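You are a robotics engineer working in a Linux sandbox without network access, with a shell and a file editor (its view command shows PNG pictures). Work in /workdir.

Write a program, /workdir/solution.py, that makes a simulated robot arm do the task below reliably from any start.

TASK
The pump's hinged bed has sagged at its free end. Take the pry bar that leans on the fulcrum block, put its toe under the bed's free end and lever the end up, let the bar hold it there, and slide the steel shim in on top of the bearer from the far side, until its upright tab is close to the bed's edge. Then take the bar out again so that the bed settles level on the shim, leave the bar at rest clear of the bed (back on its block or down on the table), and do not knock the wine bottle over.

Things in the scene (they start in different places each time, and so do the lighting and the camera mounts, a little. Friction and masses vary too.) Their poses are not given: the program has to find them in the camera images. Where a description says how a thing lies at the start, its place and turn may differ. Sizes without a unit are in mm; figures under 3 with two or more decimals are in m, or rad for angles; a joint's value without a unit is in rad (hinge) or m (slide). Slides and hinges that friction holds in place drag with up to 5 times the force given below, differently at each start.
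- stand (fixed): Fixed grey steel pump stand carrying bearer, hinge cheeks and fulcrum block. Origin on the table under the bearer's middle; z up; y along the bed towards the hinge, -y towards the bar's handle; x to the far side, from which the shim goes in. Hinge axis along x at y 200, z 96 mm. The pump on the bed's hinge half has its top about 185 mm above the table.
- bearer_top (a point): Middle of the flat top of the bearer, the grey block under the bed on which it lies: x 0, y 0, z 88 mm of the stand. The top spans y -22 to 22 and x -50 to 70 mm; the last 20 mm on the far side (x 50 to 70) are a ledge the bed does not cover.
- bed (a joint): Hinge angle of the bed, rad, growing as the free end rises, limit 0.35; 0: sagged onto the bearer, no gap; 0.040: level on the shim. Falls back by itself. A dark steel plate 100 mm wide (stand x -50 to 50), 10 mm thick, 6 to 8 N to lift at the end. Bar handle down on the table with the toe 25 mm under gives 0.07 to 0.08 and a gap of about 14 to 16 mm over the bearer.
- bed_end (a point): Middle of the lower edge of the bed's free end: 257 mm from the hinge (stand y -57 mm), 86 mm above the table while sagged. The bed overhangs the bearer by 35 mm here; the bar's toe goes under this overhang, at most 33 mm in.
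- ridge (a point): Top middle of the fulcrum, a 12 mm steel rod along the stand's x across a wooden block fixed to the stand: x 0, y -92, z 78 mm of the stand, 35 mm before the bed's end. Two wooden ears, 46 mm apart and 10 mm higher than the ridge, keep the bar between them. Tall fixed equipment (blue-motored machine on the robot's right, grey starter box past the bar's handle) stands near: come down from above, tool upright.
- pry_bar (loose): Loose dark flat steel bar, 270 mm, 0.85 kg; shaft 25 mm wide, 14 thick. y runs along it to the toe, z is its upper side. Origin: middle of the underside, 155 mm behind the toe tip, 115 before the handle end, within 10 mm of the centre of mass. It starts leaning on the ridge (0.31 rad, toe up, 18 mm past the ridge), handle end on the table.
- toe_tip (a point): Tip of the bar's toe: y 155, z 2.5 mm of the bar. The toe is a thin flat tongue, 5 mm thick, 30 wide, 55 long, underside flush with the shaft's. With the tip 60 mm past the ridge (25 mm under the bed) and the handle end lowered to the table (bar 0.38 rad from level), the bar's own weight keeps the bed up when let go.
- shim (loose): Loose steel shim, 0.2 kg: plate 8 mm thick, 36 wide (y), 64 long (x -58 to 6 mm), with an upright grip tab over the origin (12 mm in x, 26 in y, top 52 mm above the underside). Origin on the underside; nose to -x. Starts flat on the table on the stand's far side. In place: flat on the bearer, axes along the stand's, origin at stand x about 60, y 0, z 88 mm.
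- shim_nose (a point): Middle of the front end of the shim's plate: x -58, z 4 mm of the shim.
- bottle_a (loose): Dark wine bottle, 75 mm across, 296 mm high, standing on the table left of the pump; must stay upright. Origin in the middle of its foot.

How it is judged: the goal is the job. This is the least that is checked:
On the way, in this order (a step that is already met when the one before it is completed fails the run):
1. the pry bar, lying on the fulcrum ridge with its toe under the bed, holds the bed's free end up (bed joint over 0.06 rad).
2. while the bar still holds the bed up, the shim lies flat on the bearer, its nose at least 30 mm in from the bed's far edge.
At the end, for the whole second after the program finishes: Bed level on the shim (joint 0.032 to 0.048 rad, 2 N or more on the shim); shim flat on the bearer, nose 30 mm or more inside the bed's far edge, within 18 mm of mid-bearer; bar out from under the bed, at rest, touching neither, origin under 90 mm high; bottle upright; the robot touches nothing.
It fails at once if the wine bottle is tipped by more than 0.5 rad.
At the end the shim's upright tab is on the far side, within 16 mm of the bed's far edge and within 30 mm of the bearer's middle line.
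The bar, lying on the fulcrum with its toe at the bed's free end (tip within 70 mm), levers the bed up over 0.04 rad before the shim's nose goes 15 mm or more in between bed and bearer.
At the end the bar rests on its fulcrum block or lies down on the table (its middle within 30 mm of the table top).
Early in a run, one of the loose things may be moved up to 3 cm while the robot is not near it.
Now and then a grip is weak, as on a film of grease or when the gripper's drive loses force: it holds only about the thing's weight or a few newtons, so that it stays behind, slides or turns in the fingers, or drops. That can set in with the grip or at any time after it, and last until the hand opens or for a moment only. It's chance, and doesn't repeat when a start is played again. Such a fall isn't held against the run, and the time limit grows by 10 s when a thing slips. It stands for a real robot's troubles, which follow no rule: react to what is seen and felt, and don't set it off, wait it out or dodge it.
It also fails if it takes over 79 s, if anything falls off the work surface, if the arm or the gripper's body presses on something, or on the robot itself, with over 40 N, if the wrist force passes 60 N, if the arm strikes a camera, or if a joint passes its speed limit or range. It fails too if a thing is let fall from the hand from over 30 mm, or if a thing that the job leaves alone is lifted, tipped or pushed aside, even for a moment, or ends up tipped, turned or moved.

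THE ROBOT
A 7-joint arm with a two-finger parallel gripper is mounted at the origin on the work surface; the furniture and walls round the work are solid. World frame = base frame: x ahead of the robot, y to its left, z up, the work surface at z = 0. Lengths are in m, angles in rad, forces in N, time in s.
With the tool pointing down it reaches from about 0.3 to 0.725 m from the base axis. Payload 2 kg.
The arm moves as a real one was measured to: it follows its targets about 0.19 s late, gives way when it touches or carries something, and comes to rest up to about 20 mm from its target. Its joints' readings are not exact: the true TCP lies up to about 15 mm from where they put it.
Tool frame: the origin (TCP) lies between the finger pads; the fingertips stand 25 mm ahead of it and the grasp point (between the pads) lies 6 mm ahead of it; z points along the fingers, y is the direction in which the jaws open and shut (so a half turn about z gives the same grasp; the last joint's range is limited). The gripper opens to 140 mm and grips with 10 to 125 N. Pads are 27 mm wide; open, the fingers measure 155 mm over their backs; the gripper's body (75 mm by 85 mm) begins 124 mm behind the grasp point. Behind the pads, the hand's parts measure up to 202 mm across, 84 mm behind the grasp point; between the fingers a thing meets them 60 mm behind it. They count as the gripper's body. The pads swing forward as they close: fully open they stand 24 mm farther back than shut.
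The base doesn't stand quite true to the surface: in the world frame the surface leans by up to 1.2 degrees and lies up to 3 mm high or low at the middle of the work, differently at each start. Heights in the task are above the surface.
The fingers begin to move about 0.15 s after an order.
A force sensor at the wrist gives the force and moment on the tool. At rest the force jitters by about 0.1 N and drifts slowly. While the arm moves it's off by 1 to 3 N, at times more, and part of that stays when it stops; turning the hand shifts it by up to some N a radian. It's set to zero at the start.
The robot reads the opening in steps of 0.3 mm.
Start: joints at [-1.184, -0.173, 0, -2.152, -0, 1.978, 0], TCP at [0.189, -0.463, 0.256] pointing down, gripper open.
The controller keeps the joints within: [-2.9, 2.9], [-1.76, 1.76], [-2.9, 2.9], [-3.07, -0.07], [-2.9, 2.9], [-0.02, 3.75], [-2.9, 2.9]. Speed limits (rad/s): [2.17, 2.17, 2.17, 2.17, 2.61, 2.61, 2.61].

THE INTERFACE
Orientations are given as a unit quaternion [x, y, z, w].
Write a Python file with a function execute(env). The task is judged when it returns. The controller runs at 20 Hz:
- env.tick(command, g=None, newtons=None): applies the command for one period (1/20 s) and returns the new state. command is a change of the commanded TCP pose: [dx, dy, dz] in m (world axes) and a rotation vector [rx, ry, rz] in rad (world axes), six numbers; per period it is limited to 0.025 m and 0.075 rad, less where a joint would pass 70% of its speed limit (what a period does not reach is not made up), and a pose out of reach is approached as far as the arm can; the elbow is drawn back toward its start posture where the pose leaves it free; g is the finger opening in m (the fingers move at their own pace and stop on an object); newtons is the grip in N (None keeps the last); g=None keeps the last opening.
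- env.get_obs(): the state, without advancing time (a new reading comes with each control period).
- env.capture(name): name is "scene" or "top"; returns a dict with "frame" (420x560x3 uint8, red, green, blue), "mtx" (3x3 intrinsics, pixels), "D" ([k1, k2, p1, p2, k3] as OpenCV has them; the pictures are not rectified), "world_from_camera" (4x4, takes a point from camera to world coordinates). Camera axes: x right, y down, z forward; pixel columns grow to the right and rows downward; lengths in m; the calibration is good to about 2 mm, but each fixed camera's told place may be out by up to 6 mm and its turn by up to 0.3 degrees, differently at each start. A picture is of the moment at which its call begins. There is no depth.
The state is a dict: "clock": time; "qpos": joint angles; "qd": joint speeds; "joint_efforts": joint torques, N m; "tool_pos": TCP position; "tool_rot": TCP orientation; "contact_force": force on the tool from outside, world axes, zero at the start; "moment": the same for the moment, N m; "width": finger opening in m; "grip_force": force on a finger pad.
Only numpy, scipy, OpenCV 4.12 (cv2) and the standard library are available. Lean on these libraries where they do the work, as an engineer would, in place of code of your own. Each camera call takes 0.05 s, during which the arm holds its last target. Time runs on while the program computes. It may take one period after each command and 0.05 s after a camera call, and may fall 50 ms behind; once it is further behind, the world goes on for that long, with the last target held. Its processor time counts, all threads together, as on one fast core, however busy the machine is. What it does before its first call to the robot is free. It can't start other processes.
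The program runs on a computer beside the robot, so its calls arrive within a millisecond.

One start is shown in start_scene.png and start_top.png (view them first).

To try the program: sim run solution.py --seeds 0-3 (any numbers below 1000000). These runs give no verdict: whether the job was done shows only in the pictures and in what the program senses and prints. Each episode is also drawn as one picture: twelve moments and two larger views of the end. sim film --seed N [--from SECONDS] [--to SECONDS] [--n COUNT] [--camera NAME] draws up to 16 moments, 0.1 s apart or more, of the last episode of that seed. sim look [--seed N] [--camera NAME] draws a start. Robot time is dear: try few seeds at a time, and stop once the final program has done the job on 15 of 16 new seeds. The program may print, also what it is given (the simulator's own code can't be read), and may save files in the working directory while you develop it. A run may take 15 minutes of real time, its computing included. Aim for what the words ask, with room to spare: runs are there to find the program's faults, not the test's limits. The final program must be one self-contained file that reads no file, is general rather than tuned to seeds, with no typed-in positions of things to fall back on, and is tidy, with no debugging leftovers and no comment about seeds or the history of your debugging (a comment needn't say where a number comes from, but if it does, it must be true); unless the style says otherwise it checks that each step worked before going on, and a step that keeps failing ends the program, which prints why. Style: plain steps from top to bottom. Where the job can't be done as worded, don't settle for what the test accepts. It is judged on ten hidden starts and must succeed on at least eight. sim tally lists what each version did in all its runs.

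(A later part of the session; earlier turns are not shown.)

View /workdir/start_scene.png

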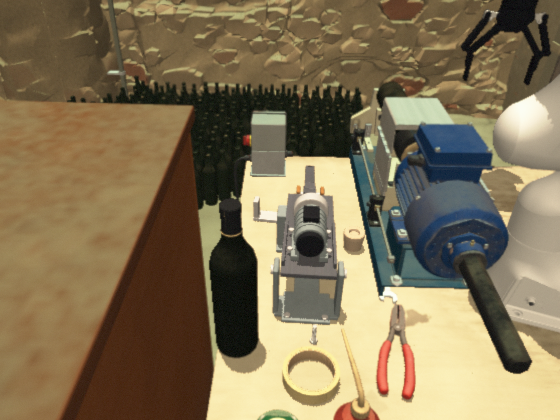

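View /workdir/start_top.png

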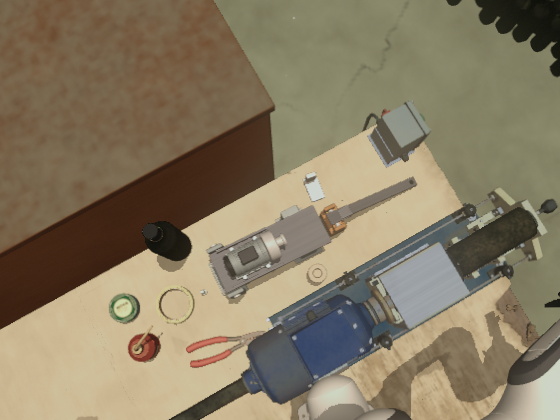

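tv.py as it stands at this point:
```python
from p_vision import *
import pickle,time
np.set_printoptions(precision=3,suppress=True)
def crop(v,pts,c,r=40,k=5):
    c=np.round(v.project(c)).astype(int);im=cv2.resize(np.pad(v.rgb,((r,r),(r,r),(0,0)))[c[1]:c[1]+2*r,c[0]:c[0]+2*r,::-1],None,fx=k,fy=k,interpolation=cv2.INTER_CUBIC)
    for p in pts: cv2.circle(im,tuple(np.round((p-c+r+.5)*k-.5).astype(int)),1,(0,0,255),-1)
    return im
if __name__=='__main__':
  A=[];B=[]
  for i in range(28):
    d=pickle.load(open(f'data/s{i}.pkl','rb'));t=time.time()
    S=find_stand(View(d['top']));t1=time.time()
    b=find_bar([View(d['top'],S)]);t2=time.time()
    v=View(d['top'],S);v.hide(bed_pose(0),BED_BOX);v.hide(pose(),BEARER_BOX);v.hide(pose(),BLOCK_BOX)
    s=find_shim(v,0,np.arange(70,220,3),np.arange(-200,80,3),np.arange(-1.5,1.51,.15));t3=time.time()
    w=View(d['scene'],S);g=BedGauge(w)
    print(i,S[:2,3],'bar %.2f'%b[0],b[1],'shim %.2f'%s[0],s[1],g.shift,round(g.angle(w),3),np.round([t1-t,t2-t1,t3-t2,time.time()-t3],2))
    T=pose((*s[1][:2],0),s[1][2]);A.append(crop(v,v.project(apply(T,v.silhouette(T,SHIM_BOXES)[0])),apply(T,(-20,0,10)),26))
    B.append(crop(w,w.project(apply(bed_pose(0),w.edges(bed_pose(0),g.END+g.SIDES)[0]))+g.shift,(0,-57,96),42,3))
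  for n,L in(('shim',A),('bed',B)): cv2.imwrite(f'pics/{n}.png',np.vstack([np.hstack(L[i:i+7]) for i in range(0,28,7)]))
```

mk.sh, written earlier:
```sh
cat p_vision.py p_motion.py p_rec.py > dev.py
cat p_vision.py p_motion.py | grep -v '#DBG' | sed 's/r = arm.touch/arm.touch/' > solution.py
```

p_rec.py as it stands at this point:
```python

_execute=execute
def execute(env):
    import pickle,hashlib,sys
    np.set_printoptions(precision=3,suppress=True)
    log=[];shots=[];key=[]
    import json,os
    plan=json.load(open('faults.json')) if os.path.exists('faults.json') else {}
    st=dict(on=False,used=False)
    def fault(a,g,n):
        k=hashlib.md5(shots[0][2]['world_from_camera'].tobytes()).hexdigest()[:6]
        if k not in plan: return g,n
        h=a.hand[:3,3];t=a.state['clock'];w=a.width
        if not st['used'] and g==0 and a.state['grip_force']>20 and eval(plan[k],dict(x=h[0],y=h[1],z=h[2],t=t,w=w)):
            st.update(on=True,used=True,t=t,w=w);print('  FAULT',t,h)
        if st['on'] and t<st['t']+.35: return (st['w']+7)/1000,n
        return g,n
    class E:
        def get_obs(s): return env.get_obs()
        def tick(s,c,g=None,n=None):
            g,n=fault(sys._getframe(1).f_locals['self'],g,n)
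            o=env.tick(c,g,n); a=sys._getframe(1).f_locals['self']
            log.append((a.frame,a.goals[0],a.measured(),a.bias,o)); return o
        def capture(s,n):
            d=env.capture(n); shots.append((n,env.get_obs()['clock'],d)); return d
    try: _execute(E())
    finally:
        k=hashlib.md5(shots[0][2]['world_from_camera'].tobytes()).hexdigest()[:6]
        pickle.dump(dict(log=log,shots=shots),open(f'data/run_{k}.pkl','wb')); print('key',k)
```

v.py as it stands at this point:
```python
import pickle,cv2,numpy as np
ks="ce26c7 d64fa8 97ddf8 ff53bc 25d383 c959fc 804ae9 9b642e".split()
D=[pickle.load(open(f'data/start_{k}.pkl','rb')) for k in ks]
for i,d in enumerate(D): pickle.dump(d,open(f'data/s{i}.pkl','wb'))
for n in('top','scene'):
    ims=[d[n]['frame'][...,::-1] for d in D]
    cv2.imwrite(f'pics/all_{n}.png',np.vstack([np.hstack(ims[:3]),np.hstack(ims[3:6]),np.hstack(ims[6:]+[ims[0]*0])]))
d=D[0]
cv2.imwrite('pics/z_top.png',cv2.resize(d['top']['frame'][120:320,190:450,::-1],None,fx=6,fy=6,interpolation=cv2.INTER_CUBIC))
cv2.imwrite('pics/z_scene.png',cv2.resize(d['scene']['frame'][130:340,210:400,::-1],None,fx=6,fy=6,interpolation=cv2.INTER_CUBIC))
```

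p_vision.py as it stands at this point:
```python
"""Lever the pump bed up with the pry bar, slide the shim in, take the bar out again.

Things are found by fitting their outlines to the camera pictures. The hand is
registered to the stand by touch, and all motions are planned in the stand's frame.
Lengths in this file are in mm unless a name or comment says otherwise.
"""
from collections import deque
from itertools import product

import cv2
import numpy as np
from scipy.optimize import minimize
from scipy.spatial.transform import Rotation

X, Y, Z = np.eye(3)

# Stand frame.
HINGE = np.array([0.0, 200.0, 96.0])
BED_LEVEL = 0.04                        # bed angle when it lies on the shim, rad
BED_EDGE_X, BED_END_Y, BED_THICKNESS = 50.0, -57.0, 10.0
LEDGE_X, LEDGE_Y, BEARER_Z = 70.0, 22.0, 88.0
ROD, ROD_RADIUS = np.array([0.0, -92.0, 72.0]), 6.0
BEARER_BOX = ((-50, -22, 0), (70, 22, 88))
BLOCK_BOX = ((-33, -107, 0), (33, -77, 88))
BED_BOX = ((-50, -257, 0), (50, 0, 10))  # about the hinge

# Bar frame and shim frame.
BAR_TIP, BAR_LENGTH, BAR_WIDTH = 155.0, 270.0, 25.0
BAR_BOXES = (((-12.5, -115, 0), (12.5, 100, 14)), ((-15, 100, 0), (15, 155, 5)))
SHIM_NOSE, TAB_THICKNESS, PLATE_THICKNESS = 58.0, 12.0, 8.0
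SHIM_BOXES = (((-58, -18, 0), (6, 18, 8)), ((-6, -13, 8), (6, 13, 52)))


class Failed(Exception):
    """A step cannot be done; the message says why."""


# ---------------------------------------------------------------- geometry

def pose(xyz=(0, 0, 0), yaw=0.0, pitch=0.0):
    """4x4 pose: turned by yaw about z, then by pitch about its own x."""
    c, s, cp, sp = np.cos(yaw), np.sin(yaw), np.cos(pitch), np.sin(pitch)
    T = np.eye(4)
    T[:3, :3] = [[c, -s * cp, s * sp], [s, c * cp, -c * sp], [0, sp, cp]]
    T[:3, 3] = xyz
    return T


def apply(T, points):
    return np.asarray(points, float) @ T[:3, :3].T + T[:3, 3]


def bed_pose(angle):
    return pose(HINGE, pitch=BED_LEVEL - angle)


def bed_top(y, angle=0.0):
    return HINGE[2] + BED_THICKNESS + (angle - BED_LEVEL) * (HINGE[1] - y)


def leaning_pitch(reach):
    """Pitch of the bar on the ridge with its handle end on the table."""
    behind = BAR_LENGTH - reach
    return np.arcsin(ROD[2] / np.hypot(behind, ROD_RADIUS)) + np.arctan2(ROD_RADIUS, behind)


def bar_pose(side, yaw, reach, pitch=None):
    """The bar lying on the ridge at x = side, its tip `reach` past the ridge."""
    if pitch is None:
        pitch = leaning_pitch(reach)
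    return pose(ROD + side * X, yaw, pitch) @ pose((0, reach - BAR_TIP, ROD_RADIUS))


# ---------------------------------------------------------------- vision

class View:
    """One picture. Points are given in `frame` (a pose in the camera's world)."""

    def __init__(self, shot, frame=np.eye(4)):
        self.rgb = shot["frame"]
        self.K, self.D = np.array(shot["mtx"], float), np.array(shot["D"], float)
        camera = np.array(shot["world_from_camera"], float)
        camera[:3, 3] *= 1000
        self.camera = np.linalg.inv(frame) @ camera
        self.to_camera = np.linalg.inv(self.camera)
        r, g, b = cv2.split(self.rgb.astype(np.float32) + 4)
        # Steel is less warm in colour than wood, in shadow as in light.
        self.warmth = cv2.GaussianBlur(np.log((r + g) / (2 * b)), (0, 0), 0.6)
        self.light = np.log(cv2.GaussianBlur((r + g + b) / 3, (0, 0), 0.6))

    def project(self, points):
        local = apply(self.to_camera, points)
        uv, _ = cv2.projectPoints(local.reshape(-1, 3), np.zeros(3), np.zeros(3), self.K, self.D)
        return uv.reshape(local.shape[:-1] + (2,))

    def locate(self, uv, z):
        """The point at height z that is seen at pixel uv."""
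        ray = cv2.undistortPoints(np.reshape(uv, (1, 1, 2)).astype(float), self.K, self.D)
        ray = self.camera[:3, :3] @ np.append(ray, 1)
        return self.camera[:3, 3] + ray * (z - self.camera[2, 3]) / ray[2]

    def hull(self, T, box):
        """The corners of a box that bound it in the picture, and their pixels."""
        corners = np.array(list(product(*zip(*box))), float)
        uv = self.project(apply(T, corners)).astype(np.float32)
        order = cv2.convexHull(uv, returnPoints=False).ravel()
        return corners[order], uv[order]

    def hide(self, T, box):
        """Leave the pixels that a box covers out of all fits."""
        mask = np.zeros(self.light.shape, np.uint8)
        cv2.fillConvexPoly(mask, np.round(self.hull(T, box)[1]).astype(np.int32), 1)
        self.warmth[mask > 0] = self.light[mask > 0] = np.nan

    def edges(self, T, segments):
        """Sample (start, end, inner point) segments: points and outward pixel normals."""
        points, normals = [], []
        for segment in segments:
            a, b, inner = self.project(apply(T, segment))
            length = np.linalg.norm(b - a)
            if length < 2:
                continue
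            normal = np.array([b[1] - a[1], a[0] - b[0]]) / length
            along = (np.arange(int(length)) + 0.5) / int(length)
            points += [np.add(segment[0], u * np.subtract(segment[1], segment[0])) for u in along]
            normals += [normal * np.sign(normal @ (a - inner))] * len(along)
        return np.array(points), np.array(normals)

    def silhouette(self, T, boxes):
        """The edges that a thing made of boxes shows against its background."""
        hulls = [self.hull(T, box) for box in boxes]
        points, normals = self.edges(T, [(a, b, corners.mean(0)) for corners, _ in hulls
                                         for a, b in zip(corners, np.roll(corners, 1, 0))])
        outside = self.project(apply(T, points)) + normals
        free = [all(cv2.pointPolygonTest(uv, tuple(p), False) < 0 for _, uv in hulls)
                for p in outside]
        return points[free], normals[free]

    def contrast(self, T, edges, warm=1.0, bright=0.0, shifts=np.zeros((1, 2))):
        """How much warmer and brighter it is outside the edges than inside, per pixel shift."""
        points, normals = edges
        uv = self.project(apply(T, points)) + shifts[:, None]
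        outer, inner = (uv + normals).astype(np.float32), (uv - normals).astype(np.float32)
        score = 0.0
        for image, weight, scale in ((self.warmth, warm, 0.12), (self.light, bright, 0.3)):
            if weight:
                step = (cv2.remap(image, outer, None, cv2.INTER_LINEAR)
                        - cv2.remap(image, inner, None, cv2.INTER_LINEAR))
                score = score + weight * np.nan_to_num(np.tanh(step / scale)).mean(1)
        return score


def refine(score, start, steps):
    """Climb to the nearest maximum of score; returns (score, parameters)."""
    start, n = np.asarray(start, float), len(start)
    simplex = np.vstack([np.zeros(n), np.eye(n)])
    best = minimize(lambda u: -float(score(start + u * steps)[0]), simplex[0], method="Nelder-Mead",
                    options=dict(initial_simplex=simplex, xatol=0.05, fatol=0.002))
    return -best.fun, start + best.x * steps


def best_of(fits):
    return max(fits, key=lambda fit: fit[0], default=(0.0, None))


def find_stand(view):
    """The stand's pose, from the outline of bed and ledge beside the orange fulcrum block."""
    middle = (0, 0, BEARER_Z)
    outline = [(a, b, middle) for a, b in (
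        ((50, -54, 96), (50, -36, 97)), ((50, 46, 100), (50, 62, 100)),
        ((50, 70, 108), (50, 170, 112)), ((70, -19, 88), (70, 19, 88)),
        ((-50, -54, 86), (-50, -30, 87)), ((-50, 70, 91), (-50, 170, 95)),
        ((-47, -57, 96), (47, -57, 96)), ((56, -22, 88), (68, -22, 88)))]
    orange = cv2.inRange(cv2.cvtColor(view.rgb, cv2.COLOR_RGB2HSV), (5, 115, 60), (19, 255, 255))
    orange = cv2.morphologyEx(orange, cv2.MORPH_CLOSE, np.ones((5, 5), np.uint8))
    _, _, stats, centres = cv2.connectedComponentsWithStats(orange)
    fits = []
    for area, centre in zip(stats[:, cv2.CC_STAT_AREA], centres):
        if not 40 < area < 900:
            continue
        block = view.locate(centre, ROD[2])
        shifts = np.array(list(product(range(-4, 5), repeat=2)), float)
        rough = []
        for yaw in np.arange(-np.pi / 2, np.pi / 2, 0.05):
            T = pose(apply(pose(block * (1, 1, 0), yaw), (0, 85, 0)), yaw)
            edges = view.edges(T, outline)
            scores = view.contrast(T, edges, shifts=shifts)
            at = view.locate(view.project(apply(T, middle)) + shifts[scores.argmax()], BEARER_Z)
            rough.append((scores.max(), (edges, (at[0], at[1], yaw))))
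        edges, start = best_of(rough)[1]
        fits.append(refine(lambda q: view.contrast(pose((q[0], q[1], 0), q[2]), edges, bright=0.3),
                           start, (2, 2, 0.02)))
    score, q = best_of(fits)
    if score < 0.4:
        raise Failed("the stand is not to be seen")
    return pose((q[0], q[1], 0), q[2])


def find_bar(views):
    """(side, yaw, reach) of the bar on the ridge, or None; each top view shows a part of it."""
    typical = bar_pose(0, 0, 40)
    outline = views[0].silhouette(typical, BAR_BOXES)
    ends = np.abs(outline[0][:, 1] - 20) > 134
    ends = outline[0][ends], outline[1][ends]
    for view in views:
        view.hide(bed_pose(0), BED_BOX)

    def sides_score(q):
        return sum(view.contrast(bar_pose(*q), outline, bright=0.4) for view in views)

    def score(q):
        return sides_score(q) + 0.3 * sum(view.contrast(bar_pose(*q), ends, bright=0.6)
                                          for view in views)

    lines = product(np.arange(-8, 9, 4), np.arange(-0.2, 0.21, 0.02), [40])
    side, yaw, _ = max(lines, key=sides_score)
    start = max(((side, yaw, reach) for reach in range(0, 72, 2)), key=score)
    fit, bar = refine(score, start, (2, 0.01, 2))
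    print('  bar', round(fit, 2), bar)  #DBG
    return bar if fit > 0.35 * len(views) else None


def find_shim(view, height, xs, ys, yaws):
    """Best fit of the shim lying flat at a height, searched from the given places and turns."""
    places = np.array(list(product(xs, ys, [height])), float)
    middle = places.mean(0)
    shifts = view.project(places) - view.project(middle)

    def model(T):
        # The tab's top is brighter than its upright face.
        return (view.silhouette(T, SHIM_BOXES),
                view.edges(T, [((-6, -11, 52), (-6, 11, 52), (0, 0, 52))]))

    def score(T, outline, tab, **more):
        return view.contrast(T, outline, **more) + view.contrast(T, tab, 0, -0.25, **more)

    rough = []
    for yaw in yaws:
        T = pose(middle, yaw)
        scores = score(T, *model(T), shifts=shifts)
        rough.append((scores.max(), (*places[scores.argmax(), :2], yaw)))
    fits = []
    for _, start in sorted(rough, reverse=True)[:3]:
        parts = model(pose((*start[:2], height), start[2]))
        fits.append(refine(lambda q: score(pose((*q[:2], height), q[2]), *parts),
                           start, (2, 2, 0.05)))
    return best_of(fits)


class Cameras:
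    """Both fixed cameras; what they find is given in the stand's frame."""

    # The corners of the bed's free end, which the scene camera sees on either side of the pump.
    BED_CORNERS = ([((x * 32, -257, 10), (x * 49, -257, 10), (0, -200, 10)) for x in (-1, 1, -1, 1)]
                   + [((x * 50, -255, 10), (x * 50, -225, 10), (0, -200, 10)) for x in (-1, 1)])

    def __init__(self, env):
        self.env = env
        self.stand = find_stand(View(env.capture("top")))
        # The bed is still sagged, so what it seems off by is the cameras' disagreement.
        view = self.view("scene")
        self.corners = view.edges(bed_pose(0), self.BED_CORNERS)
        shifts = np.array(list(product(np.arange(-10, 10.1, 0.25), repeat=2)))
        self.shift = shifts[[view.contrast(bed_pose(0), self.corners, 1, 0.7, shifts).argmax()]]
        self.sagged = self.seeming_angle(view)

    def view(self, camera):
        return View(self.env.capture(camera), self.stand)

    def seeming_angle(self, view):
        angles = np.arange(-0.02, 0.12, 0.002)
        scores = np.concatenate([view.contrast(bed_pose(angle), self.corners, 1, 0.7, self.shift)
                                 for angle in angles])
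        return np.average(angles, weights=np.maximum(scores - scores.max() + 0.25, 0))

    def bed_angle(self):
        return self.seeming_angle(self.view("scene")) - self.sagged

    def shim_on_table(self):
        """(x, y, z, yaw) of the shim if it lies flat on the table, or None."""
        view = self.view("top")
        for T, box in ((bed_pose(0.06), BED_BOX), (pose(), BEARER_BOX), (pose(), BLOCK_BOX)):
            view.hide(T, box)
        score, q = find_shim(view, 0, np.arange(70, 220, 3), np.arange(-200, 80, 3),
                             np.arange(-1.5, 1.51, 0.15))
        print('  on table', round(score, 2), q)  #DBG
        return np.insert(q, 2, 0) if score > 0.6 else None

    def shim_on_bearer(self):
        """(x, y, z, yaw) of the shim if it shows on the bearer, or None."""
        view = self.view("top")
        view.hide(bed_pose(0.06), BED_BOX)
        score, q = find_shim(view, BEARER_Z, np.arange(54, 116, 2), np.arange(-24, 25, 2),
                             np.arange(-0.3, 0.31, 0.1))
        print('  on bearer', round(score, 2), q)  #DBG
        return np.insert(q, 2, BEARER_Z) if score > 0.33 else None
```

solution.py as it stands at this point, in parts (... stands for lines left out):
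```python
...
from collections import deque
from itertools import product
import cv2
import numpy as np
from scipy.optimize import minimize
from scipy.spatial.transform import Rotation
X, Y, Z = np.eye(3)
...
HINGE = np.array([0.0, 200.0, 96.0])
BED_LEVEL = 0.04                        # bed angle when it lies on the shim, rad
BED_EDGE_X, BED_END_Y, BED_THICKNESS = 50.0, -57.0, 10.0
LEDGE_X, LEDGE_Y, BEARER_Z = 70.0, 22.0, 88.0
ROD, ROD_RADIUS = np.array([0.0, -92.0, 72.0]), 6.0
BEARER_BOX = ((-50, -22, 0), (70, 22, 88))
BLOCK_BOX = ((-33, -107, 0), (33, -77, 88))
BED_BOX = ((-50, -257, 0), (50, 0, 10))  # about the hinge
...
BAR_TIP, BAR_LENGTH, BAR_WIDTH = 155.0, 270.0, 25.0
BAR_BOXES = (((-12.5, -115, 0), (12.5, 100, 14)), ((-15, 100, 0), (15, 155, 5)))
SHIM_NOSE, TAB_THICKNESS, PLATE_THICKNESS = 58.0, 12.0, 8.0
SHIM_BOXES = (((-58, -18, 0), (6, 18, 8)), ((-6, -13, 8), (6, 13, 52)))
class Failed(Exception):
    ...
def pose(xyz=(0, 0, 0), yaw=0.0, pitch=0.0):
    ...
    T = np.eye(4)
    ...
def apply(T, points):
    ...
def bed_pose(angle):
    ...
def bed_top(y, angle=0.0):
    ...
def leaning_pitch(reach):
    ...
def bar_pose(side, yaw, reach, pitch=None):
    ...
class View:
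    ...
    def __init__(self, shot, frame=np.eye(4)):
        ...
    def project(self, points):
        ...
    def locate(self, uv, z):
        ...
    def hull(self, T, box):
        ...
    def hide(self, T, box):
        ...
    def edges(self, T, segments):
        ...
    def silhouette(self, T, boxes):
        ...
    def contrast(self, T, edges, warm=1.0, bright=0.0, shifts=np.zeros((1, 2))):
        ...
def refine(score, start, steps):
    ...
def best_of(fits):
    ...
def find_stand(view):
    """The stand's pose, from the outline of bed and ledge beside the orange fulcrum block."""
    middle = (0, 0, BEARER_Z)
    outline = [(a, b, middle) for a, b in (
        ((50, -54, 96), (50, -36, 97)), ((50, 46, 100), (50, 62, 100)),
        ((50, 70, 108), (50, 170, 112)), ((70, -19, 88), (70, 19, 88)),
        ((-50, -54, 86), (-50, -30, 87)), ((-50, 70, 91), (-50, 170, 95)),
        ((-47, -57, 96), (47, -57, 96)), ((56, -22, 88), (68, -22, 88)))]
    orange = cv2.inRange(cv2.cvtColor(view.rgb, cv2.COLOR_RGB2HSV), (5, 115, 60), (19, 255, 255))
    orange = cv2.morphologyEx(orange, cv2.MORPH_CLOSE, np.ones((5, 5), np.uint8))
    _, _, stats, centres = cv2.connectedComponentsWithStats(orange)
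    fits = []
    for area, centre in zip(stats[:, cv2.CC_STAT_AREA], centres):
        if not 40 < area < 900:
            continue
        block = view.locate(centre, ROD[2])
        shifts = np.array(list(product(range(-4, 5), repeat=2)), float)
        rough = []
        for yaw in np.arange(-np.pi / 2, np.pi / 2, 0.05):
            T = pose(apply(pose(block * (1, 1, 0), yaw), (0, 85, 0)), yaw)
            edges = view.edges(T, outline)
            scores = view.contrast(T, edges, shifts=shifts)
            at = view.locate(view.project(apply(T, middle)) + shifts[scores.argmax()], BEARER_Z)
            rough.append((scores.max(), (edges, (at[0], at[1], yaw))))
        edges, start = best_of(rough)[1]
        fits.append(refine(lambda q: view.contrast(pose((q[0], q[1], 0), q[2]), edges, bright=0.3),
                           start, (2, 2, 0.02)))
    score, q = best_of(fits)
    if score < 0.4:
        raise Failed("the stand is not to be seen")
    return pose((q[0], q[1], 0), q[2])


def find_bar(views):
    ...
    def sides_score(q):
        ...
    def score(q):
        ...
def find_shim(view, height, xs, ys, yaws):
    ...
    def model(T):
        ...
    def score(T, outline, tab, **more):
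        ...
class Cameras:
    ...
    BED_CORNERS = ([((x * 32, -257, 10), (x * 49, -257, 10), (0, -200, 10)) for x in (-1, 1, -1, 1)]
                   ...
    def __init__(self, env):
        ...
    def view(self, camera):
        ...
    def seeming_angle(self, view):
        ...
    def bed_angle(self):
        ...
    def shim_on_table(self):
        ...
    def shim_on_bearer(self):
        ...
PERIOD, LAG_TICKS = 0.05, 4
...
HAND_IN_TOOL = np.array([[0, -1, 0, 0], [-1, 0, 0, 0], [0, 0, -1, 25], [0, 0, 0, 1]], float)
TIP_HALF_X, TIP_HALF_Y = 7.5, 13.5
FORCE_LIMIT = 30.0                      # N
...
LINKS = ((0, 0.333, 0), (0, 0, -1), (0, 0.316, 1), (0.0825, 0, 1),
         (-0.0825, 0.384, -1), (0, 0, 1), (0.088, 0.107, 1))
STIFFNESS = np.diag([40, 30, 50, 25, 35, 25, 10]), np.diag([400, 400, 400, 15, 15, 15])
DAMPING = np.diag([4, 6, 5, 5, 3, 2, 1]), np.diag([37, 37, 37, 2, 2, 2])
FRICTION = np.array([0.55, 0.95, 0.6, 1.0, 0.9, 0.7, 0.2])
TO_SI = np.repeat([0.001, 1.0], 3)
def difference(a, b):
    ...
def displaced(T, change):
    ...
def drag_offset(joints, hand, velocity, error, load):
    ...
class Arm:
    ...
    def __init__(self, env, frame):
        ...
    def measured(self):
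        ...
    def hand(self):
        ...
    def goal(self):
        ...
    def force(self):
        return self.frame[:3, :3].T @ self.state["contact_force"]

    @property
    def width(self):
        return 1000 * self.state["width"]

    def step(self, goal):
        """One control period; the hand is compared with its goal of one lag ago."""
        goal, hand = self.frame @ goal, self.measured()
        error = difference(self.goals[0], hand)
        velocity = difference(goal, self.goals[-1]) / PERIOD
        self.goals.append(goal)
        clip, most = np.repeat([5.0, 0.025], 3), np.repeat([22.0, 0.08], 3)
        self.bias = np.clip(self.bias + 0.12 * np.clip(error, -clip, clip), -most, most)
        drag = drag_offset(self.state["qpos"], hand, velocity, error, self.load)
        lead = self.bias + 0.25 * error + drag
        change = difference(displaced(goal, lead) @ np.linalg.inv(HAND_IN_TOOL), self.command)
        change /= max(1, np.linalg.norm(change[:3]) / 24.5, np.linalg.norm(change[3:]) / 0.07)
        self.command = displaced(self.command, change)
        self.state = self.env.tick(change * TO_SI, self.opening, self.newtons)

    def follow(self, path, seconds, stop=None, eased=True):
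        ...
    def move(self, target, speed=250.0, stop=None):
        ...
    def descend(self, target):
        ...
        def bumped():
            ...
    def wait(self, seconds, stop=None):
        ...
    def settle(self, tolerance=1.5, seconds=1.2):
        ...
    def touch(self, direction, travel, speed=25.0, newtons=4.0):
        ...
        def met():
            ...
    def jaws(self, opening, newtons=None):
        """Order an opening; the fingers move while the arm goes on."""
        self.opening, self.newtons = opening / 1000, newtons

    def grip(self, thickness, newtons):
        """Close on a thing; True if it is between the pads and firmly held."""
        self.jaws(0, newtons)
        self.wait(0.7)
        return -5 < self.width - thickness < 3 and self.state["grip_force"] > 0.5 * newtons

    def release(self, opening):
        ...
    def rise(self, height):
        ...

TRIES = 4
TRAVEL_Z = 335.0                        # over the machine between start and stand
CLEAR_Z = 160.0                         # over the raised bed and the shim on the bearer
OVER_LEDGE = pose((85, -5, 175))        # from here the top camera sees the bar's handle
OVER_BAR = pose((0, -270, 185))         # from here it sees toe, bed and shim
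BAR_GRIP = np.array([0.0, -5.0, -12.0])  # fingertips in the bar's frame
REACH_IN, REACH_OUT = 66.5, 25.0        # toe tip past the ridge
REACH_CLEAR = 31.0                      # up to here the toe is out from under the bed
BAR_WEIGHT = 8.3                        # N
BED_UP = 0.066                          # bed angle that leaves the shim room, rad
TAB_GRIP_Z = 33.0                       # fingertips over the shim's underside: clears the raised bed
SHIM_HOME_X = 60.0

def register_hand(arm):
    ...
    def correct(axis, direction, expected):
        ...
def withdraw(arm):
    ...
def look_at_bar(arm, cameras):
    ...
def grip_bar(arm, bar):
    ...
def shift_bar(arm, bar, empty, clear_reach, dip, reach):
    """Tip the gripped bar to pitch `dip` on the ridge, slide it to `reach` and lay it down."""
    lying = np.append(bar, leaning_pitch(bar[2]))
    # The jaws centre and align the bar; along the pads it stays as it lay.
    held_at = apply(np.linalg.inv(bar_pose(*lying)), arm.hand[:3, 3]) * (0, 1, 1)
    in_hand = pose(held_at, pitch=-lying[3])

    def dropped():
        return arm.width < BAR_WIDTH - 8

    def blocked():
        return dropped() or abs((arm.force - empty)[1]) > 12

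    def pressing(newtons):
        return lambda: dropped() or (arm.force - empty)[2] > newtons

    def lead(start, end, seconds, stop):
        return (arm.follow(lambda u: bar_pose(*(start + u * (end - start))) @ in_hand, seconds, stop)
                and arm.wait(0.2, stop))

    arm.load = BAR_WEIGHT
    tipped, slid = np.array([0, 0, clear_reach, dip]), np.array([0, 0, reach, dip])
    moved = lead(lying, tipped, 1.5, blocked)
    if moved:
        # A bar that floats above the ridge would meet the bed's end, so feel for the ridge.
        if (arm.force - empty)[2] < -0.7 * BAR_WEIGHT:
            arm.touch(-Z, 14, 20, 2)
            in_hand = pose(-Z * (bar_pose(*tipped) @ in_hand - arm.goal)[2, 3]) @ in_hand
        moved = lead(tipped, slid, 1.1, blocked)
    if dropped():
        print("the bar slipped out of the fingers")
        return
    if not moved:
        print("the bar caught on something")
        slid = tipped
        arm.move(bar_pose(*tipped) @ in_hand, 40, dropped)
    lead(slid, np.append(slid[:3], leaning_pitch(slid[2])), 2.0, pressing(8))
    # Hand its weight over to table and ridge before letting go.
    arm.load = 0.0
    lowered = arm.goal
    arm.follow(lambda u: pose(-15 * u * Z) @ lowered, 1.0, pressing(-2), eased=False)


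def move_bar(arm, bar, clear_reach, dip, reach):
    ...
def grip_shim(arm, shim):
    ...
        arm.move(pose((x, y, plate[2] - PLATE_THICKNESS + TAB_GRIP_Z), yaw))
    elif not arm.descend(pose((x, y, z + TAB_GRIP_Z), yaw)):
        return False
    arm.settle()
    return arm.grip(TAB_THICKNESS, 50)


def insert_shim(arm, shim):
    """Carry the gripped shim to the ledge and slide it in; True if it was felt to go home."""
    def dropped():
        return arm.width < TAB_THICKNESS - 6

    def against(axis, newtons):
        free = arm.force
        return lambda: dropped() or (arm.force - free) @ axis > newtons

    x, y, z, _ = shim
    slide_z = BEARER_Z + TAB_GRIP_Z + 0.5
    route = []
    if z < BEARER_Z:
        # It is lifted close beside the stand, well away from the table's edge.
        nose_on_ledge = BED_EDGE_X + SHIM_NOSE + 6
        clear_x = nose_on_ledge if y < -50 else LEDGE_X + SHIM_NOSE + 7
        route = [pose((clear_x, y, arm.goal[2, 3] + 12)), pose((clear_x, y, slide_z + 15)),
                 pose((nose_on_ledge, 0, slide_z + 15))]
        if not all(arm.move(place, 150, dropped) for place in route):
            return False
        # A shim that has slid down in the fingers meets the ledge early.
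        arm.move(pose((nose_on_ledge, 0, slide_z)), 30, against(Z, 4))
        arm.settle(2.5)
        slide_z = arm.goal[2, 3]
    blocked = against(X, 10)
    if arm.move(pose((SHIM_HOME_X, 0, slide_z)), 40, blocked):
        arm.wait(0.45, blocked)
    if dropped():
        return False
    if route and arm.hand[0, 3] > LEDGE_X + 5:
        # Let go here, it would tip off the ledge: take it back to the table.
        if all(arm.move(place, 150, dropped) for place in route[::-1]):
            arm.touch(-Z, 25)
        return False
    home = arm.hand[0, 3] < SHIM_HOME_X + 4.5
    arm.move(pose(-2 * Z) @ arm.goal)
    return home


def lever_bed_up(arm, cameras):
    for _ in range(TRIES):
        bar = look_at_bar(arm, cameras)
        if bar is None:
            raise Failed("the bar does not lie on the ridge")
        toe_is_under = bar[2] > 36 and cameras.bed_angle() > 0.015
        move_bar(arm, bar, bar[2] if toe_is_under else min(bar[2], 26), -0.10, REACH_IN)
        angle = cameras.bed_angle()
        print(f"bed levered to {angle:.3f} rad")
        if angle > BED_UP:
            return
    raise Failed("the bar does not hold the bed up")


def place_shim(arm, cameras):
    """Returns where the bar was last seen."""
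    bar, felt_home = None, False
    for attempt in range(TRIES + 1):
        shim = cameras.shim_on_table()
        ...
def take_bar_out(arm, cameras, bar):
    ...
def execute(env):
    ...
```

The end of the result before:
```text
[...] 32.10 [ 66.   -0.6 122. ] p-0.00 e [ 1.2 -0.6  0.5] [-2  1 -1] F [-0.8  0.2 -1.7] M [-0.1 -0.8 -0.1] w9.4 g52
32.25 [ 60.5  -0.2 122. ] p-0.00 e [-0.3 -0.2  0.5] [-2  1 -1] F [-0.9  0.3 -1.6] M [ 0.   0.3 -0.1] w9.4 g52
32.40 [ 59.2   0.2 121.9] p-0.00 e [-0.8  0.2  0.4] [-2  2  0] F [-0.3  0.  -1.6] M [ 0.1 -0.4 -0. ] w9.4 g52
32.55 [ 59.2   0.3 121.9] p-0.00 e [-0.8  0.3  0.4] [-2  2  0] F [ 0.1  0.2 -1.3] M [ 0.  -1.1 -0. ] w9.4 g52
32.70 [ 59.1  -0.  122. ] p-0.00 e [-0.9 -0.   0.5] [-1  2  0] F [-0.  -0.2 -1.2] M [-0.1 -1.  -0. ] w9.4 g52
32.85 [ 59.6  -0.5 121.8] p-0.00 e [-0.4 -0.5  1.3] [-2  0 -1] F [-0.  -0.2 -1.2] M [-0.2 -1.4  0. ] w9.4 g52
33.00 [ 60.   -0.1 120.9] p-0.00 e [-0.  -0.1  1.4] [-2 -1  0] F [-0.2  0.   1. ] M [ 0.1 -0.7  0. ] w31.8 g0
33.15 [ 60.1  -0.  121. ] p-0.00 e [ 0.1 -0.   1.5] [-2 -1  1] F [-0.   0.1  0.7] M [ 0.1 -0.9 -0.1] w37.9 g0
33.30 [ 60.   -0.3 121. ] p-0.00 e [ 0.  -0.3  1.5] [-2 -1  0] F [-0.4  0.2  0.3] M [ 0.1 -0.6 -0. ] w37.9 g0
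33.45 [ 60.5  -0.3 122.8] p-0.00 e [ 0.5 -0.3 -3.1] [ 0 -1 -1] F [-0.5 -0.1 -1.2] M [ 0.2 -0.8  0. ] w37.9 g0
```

```bash
cd /workdir; python3 - <<'E'
s=open('/workdir/p_motion.py').read()
def rep(a,b):
    global s
    assert a in s,a
    s=s.replace(a,b)
a=s.index('def insert_shim');b=s.index('def lever_bed_up')
s=s[:a]+'''def insert_shim(arm, shim):
    """Carry the gripped shim to the ledge and slide it in; True if it was felt to go home."""
    x, y, z, _ = shim
    slide_z = BEARER_Z + TAB_GRIP_Z + 0.5
    route = []

    def dropped():
        return arm.width < TAB_THICKNESS - 6

    def against(axis, newtons):
        free = arm.force
        return lambda: dropped() or (arm.force - free) @ axis > newtons

    def weakening():
        """The grip fails while the table is still the nearest place to set the shim down."""
        over_table = arm.hand[1, 3] < -55 or arm.hand[2, 3] < slide_z
        return dropped() or (over_table and not arm.firm)

    def set_down(way):
        if all(arm.move(place, 150, dropped) for place in way):
            arm.touch(-Z, 30)

    if z < BEARER_Z:
        # It is lifted close beside the stand, well away from the table's edge.
        nose_on_ledge = BED_EDGE_X + SHIM_NOSE + 6
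        clear_x = nose_on_ledge + 3 if y < -55 else LEDGE_X + SHIM_NOSE + 7
        low, high = arm.goal[2, 3] + 12, slide_z + 15
        route = [pose((clear_x, y, low)), pose((clear_x, y, high)), pose((nose_on_ledge + 2, 0, high))]
        if not all(arm.move(place, 150, weakening) for place in route):
            set_down([pose((*arm.goal[:2, 3], low))])
            return False
        # A shim that has slid down in the fingers meets the ledge early.
        arm.move(pose((nose_on_ledge, 0, slide_z)), 30, against(Z, 4))
        arm.settle(2.5)
        print('  ledge', arm.goal[:3, 3], arm.hand[:3, 3], arm.force)  #DBG
        slide_z = arm.goal[2, 3]

    blocked = against(X, 10)
    if arm.move(pose((SHIM_HOME_X, 0, slide_z)), 40, blocked):
        arm.wait(0.45, blocked)
    print('  in', arm.hand[:3, 3], arm.force)  #DBG
    if dropped():
        return False
    if route and arm.hand[0, 3] > LEDGE_X + 5:
        # Let go here, it would tip off the ledge.
        set_down([pose((nose_on_ledge + 2, 0, slide_z))] + route[::-1])
        return False
    home = arm.hand[0, 3] < SHIM_HOME_X + 4.5
    arm.move(pose(-2 * Z) @ arm.goal)
    return home


'''+s[b:]
rep('''    def step(self, goal):''','''    @property
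    def firm(self):
        return self.state["grip_force"] > 0.5 * self.newtons

    def step(self, goal):''')
rep('''and self.state["grip_force"] > 0.5 * newtons''','and self.firm')
rep('''        self.opening, self.newtons = opening / 1000, newtons''','''        self.opening, self.newtons = opening / 1000, newtons or self.newtons''')
rep('''        print("the bar caught on something")
        slid = tipped
        arm.move(bar_pose(*tipped) @ in_hand, 40, dropped)
''','''        short = (bar_pose(*slid) @ in_hand - arm.hand)[1, 3]
        if 0 < short < 6:
            # The tip has met the bearer, so the toe is all the way under.
            slid[2] -= short + 3
        else:
            print("the bar caught on something")
            slid = tipped
        arm.move(bar_pose(*slid) @ in_hand, 40, dropped)
''')
rep("REACH_IN, REACH_OUT = 66.5, 25.0","REACH_IN, REACH_OUT = 66.0, 24.0")
open('/workdir/p_motion.py','w').write(s)
s=open('/workdir/p_rec.py').read()
s=s.replace("        if st['on'] and t<st['t']+.35: return","        if st['on'] and 'weak' in plan:\n            if g>0: st['on']=False\n            return g,10\n        if st['on'] and t<st['t']+.35: return")
open('/workdir/p_rec.py','w').write(s)
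E
sh mk.sh; python3 - <<'E'
import pickle,re
src=open('solution.py').read().replace("    if score < 0.4:","    print(round(score,2),round(sorted(f[0] for f in fits+[(0,)])[-2],2),len(fits),end=' | ')\n    if score < 0.4:")
exec(src)
shots=[pickle.load(open(f'data/s{i}.pkl','rb'))['top'] for i in range(28)]
shots.append(dict(shots[3],frame=cv2.imread('start_top.png')[...,::-1].copy()))
for sh in shots:
    v=View(sh);S=find_stand(v);c=v.project(apply(S,(0,-88,75))).astype(int);h=cv2.cvtColor(v.rgb,cv2.COLOR_RGB2HSV)[c[1]-18:c[1]+18,c[0]-18:c[0]+18]
    print([int((cv2.inRange(h,(5,s,60),(19,255,255))>0).sum()) for s in (100,115,130,145)])
E
echo '{"weak":1,"b7903b":"w<15 and z>70","0ae9ab":"w>18 and z>50"}' > faults.json; sim run dev.py --seeds 9-10; rm faults.json
```

```text
0.96 0.19 4 | [349, 325, 297, 178]
0.97 0.15 4 | [329, 311, 281, 255]
1.0 0.22 8 | [362, 345, 304, 264]
1.0 0.32 4 | [336, 313, 286, 201]
0.93 0.18 10 | [349, 330, 307, 162]
0.9 0.61 11 | [326, 296, 280, 251]
0.9 0.33 10 | [314, 247, 161, 0]
1.01 0.6 12 | [299, 289, 272, 248]
0.94 0.34 10 | [326, 310, 287, 229]
0.99 0.4 14 | [347, 334, 300, 271]
0.91 0.21 7 | [334, 314, 276, 0]
1.04 0.16 5 | [367, 347, 323, 288]
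0.97 0.43 9 | [324, 299, 278, 223]
0.96 0.18 5 | [353, 313, 219, 0]
0.92 0.21 4 | [340, 321, 299, 266]
0.68 0.35 10 | [313, 242, 134, 0]
0.91 0.43 12 | [343, 323, 299, 215]
0.94 0.32 16 | [345, 311, 203, 0]
1.03 0.22 4 | [354, 333, 317, 270]
0.89 0.32 13 | [351, 336, 314, 291]
0.94 0.33 4 | [342, 322, 285, 118]
0.96 0.3 12 | [343, 306, 255, 20]
0.95 0.41 11 | [330, 319, 292, 232]
1.05 0.15 4 | [352, 335, 305, 279]
0.87 0.32 12 | [302, 284, 261, 180]
0.92 0.31 15 | [324, 276, 95, 0]
0.95 0.43 10 | [329, 306, 238, 0]
1.01 0.6 12 | [334, 313, 285, 260]
0.86 0.42 12 | [312, 207, 102, 0]
seed 9: ran (47.89 s, 2.14 s of it while the program computed)
  peaks (forces smoothed over 0.04 s; joint_speed as a share of its limit): {'wrist_N': 8.76, 'joint_speed': 0.42}
  printed:
      bar 2.19 [-1.935  0.014 20.922]
      ridge [-0.753  3.028 -4.708] [   2.155 -227.554   81.889]
    bed levered to 0.080 rad
      on table 1.04 [ 112.021 -103.085   -0.257]
      plate [ 112.963 -103.974    6.191]
      FAULT 29.7917 [ 118.869 -104.068   81.472]
      ledge [114.   -0.  121.5] [112.333  -0.175 119.657] [-0.409 -0.041 -2.99 ]
      in [ 59.196  -0.305 122.056] [-0.275 -0.543 -2.509]
      bar 1.72 [ 0.09  -0.002 64.235]
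      on table 0.41 [155.845 -46.258  -1.418]
      on bearer 0.44 [60.741 -0.599 -0.03 ]
    shim is in
      ridge [-0.158 -0.324 -4.923] [   1.544 -186.742   62.345]
      bar 0.78 [ 0.571 -0.008 21.017]
    bar is out
    done: the bed rests on the shim at 0.042 rad
    key b7903b
seed 10: ran (46.83 s, 1.38 s of it while the program computed)
  peaks (forces smoothed over 0.04 s; joint_speed as a share of its limit): {'wrist_N': 8.85, 'joint_speed': 0.37}
  printed:
      bar 1.99 [-1.314  0.023 22.317]
      FAULT 16.175 [   1.801 -230.187   53.022]
      ridge [-0.62   1.767 -5.055] [   1.317 -227.607   81.856]
    bed levered to 0.081 rad
      on table 0.94 [126.918 -62.182  -0.101]
      plate [128.224 -63.138   5.613]
      ledge [114.    0.  121.5] [112.233  -1.164 120.524] [-0.537  0.096 -2.351]
      in [ 59.275   0.243 121.953] [-0.321  0.052 -2.064]
      bar 1.59 [ 1.098 -0.007 67.805]
      on table 0.35 [147.752  31.968  -1.366]
      on bearer 0.45 [59.794 -1.689  0.02 ]
    shim is in
      ridge [ 0.482  0.489 -6.48 ] [   1.956 -182.334   62.421]
      ridge [-0.627  2.3   -2.684] [   1.908 -182.584   62.091]
      bar 0.8 [ 1.095 -0.008 19.616]
    bar is out
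    done: the bed rests on the shim at 0.041 rad
    key 0ae9ab
seed 9 drawn, picture: /workdir/pics/film_60_9.png
seed 10 drawn, picture: /workdir/pics/film_60_10.png
2 run
```

```bash
cd /workdir; python3 - <<'E'
s=open('/workdir/p_vision.py').read()
a=s.index('def find_stand');b=s.index('def find_bar')
s=s[:a]+'''def orange_blobs(view, saturation):
    """Middles (pixels) of the orange patches that could be the fulcrum block."""
    hsv = cv2.cvtColor(view.rgb, cv2.COLOR_RGB2HSV)
    orange = cv2.inRange(hsv, (5, saturation, 60), (19, 255, 255))
    orange = cv2.morphologyEx(orange, cv2.MORPH_CLOSE, np.ones((5, 5), np.uint8))
    _, _, stats, centres = cv2.connectedComponentsWithStats(orange)
    areas = stats[:, cv2.CC_STAT_AREA]
    return centres[(areas > 100) & (areas < 900)]


def find_stand(view):
    """The stand's pose, from the outline of bed and ledge beside the orange fulcrum block."""
    middle = (0, 0, BEARER_Z)
    outline = [(a, b, middle) for a, b in (
        ((50, -54, 96), (50, -36, 97)), ((50, 46, 100), (50, 62, 100)),
        ((50, 70, 108), (50, 170, 112)), ((70, -19, 88), (70, 19, 88)),
        ((-50, -54, 86), (-50, -30, 87)), ((-50, 70, 91), (-50, 170, 95)),
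        ((-47, -57, 96), (47, -57, 96)), ((56, -22, 88), (68, -22, 88)))]
    shifts = np.array(list(product(range(-4, 5), repeat=2)), float)

    def fit_beside(block):
        rough = []
        for yaw in np.arange(-np.pi / 2, np.pi / 2, 0.05):
            T = pose(apply(pose(block * (1, 1, 0), yaw), (0, 85, 0)), yaw)
            edges = view.edges(T, outline)
            scores = view.contrast(T, edges, shifts=shifts)
            at = view.locate(view.project(apply(T, middle)) + shifts[scores.argmax()], BEARER_Z)
            rough.append((scores.max(), (edges, (at[0], at[1], yaw))))
        edges, start = best_of(rough)[1]
        return refine(lambda q: view.contrast(pose((q[0], q[1], 0), q[2]), edges, bright=0.3),
                      start, (2, 2, 0.02))

    # Haze and the light's colour change how saturated the block looks.
    fits = []
    for saturation in (115, 95, 140, 80):
        fits += [fit_beside(view.locate(blob, ROD[2])) for blob in orange_blobs(view, saturation)]
        score, q = best_of(fits)
        if score > 0.65:
            break
    if score < 0.45:
        raise Failed("the stand is not to be seen")
    return pose((q[0], q[1], 0), q[2])


'''+s[b:]
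open('/workdir/p_vision.py','w').write(s)
s=open('/workdir/p_rec.py').read()
s=s.replace("            return g,10\n","            return g,n\n")
s=s.replace("            log.append(","""            if st['on'] and 'weak' in plan:
                o=dict(o)
                if a.hand[0,3]>112 or a.hand[1,3]<-20: o['grip_force']=5.
                elif a.hand[0,3]<104 and a.goal[0,3]<a.hand[0,3] and o['clock']<st['t']+1: o['contact_force']=o['contact_force']+a.frame[:3,0]*13
            log.append(""").replace("        if k not in plan: return g,n","        if k=='d92a9d' and plan: globals()['REACH_IN']=75.\n        if k not in plan: return g,n")
open('/workdir/p_rec.py','w').write(s)
E
sh mk.sh; python3 tv.py 2>/dev/null | head -0; python3 - <<'E'
import pickle,time
from solution import *
for i in range(28):
    t=time.time();S=find_stand(View(pickle.load(open(f'data/s{i}.pkl','rb'))['top']));print(i,S[:2,3].round(1),round(time.time()-t,2),end=' | ')
E
echo '{"weak":1,"b7903b":"w<15 and z>70","0ae9ab":"w<15 and z>110 and x<105"}' > faults.json; sim run dev.py --seeds 9,10,13; rm faults.json
```

```text
0 [454.   22.3] 0.35 | 1 [396.8 156.4] 0.37 | 2 [458.4 102.6] 0.38 | 3 [428.8  77.6] 0.4 | 4 [423.2  84.4] 0.63 | 5 [399.7 148.5] 0.5 | 6 [418.6  89.1] 0.66 | 7 [453.7  73.9] 0.59 | 8 [399.5 127.6] 0.69 | 9 [417.6 113.5] 0.84 | 10 [443.2  65.7] 0.35 | 11 [423.2  78.9] 0.36 | 12 [411.8 124.8] 0.62 | 13 [441.7  68.6] 0.39 | 14 [393.7 149.3] 0.21 | 15 [405.9 115.3] 0.54 | 16 [435.2 107.3] 0.85 | 17 [421.6  95.9] 0.74 | 18 [457.9  74.8] 0.37 | 19 [459.   89.5] 0.65 | 20 [443.8  76. ] 0.37 | 21 [452.3  84.1] 0.76 | 22 [415.   76.3] 0.66 | 23 [445.6  82.1] 0.35 | 24 [442.6  77.7] 0.56 | 25 [454.9  75.6] 0.72 | 26 [412.2  91.5] 0.41 | 27 [434.3 125. ] 0.42 | seed 9: ran (57.23 s, 1.97 s of it while the program computed)
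  peaks (forces smoothed over 0.04 s; joint_speed as a share of its limit): {'wrist_N': 10.78, 'joint_speed': 0.42}
  printed:
      bar 2.19 [-2.045  0.015 20.896]
      ridge [-0.413  2.91  -3.819] [   2.156 -227.573   81.883]
    bed levered to 0.081 rad
      on table 1.04 [ 112.021 -103.085   -0.257]
      plate [ 112.963 -103.973    6.191]
      FAULT 29.2333 [ 118.869 -104.068   81.472]
    the shim was missed, slipped or caught on something
      bar 1.75 [-0.092  0.001 64.705]
      on table 1.06 [ 117.211 -101.219    0.009]
      plate [ 118.522 -101.312    6.294]
      ledge [114.    0.  121.5] [112.514  -0.205 119.65 ] [-0.022 -0.093 -2.805]
      in [ 59.348   0.038 122.066] [-0.327 -0.159 -2.755]
      bar 1.71 [ 0.08  -0.002 64.458]
      on table 0.41 [154.085 -45.411  -1.459]
      on bearer 0.45 [60.285 -1.339 -0.005]
    shim is in
      ridge [-0.167  0.266 -4.508] [   1.55  -186.527   62.411]
      bar 0.77 [ 0.393 -0.007 21.156]
    bar is out
    done: the bed rests on the shim at 0.043 rad
    key b7903b
seed 10: ran (60.4 s, 1.7 s of it while the program computed)
  peaks (forces smoothed over 0.04 s; joint_speed as a share of its limit): {'wrist_N': 8.88, 'joint_speed': 0.37}
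  printed:
      bar 1.99 [-1.19   0.022 22.201]
      ridge [-1.221  1.134 -4.439] [   1.167 -228.974   81.965]
    bed levered to 0.082 rad
      on table 0.94 [126.884 -62.256  -0.102]
      plate [128.157 -63.215   5.59 ]
      ledge [114.    0.  121.5] [112.232  -1.174 120.508] [-0.072 -0.264 -2.126]
      FAULT 30.85 [104.327   0.197 121.132]
      in [ 95.489  -0.904 121.611] [12.743  0.313 -1.606]
    the shim was missed, slipped or caught on something
      bar 1.64 [ 0.921 -0.004 68.017]
      on table 0.88 [118.368 -61.674   0.004]
      plate [119.77  -61.988   5.877]
      ledge [114.    0.  121.5] [112.293  -1.512 121.468] [-0.032 -0.383 -2.049]
      in [ 59.227   0.343 121.913] [-0.139  0.009 -1.816]
      bar 1.58 [ 0.953 -0.004 67.811]
      on table 0.36 [147.431  32.934  -1.383]
      on bearer 0.45 [59.91  -2.182  0.013]
    shim is in
      ridge [ 0.779  0.973 -4.919] [   1.987 -182.356   62.434]
      bar 0.81 [ 1.053 -0.007 19.669]
    bar is out
    done: the bed rests on the shim at 0.042 rad
    key 0ae9ab
seed 13: ran (46.48 s, 1.13 s of it while the program computed)
  peaks (forces smoothed over 0.04 s; joint_speed as a share of its limit): {'wrist_N': 8.88, 'joint_speed': 0.37}
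  printed:
      bar 1.97 [-0.339 -0.018 21.419]
      ridge [-0.461  2.83  -5.012] [   1.579 -227.955   82.054]
    bed levered to 0.100 rad
      on table 0.93 [141.872 -60.678   0.2  ]
      plate [143.142 -61.921   6.176]
      ledge [114.   -0.  121.5] [112.329  -0.968 121.552] [ 0.372 -0.076 -2.345]
      in [ 59.24    0.443 121.886] [ 0.316 -0.154 -2.253]
      bar 1.46 [ 0.213 -0.    74.901]
      on table 0.35 [151.671  18.562  -1.436]
      on bearer 0.42 [60.437 -1.083 -0.016]
    shim is in
      ridge [-1.796 -2.967  0.995] [   1.705 -178.865   64.976]
      bar 0.73 [ 2.827 -0.029 19.879]
    bar is out
    done: the bed rests on the shim at 0.042 rad
    key d92a9d
seed 9 drawn, picture: /workdir/pics/film_63_9.png
seed 10 drawn, picture: /workdir/pics/film_63_10.png
seed 13 drawn, picture: /workdir/pics/film_63_13.png
3 run
```

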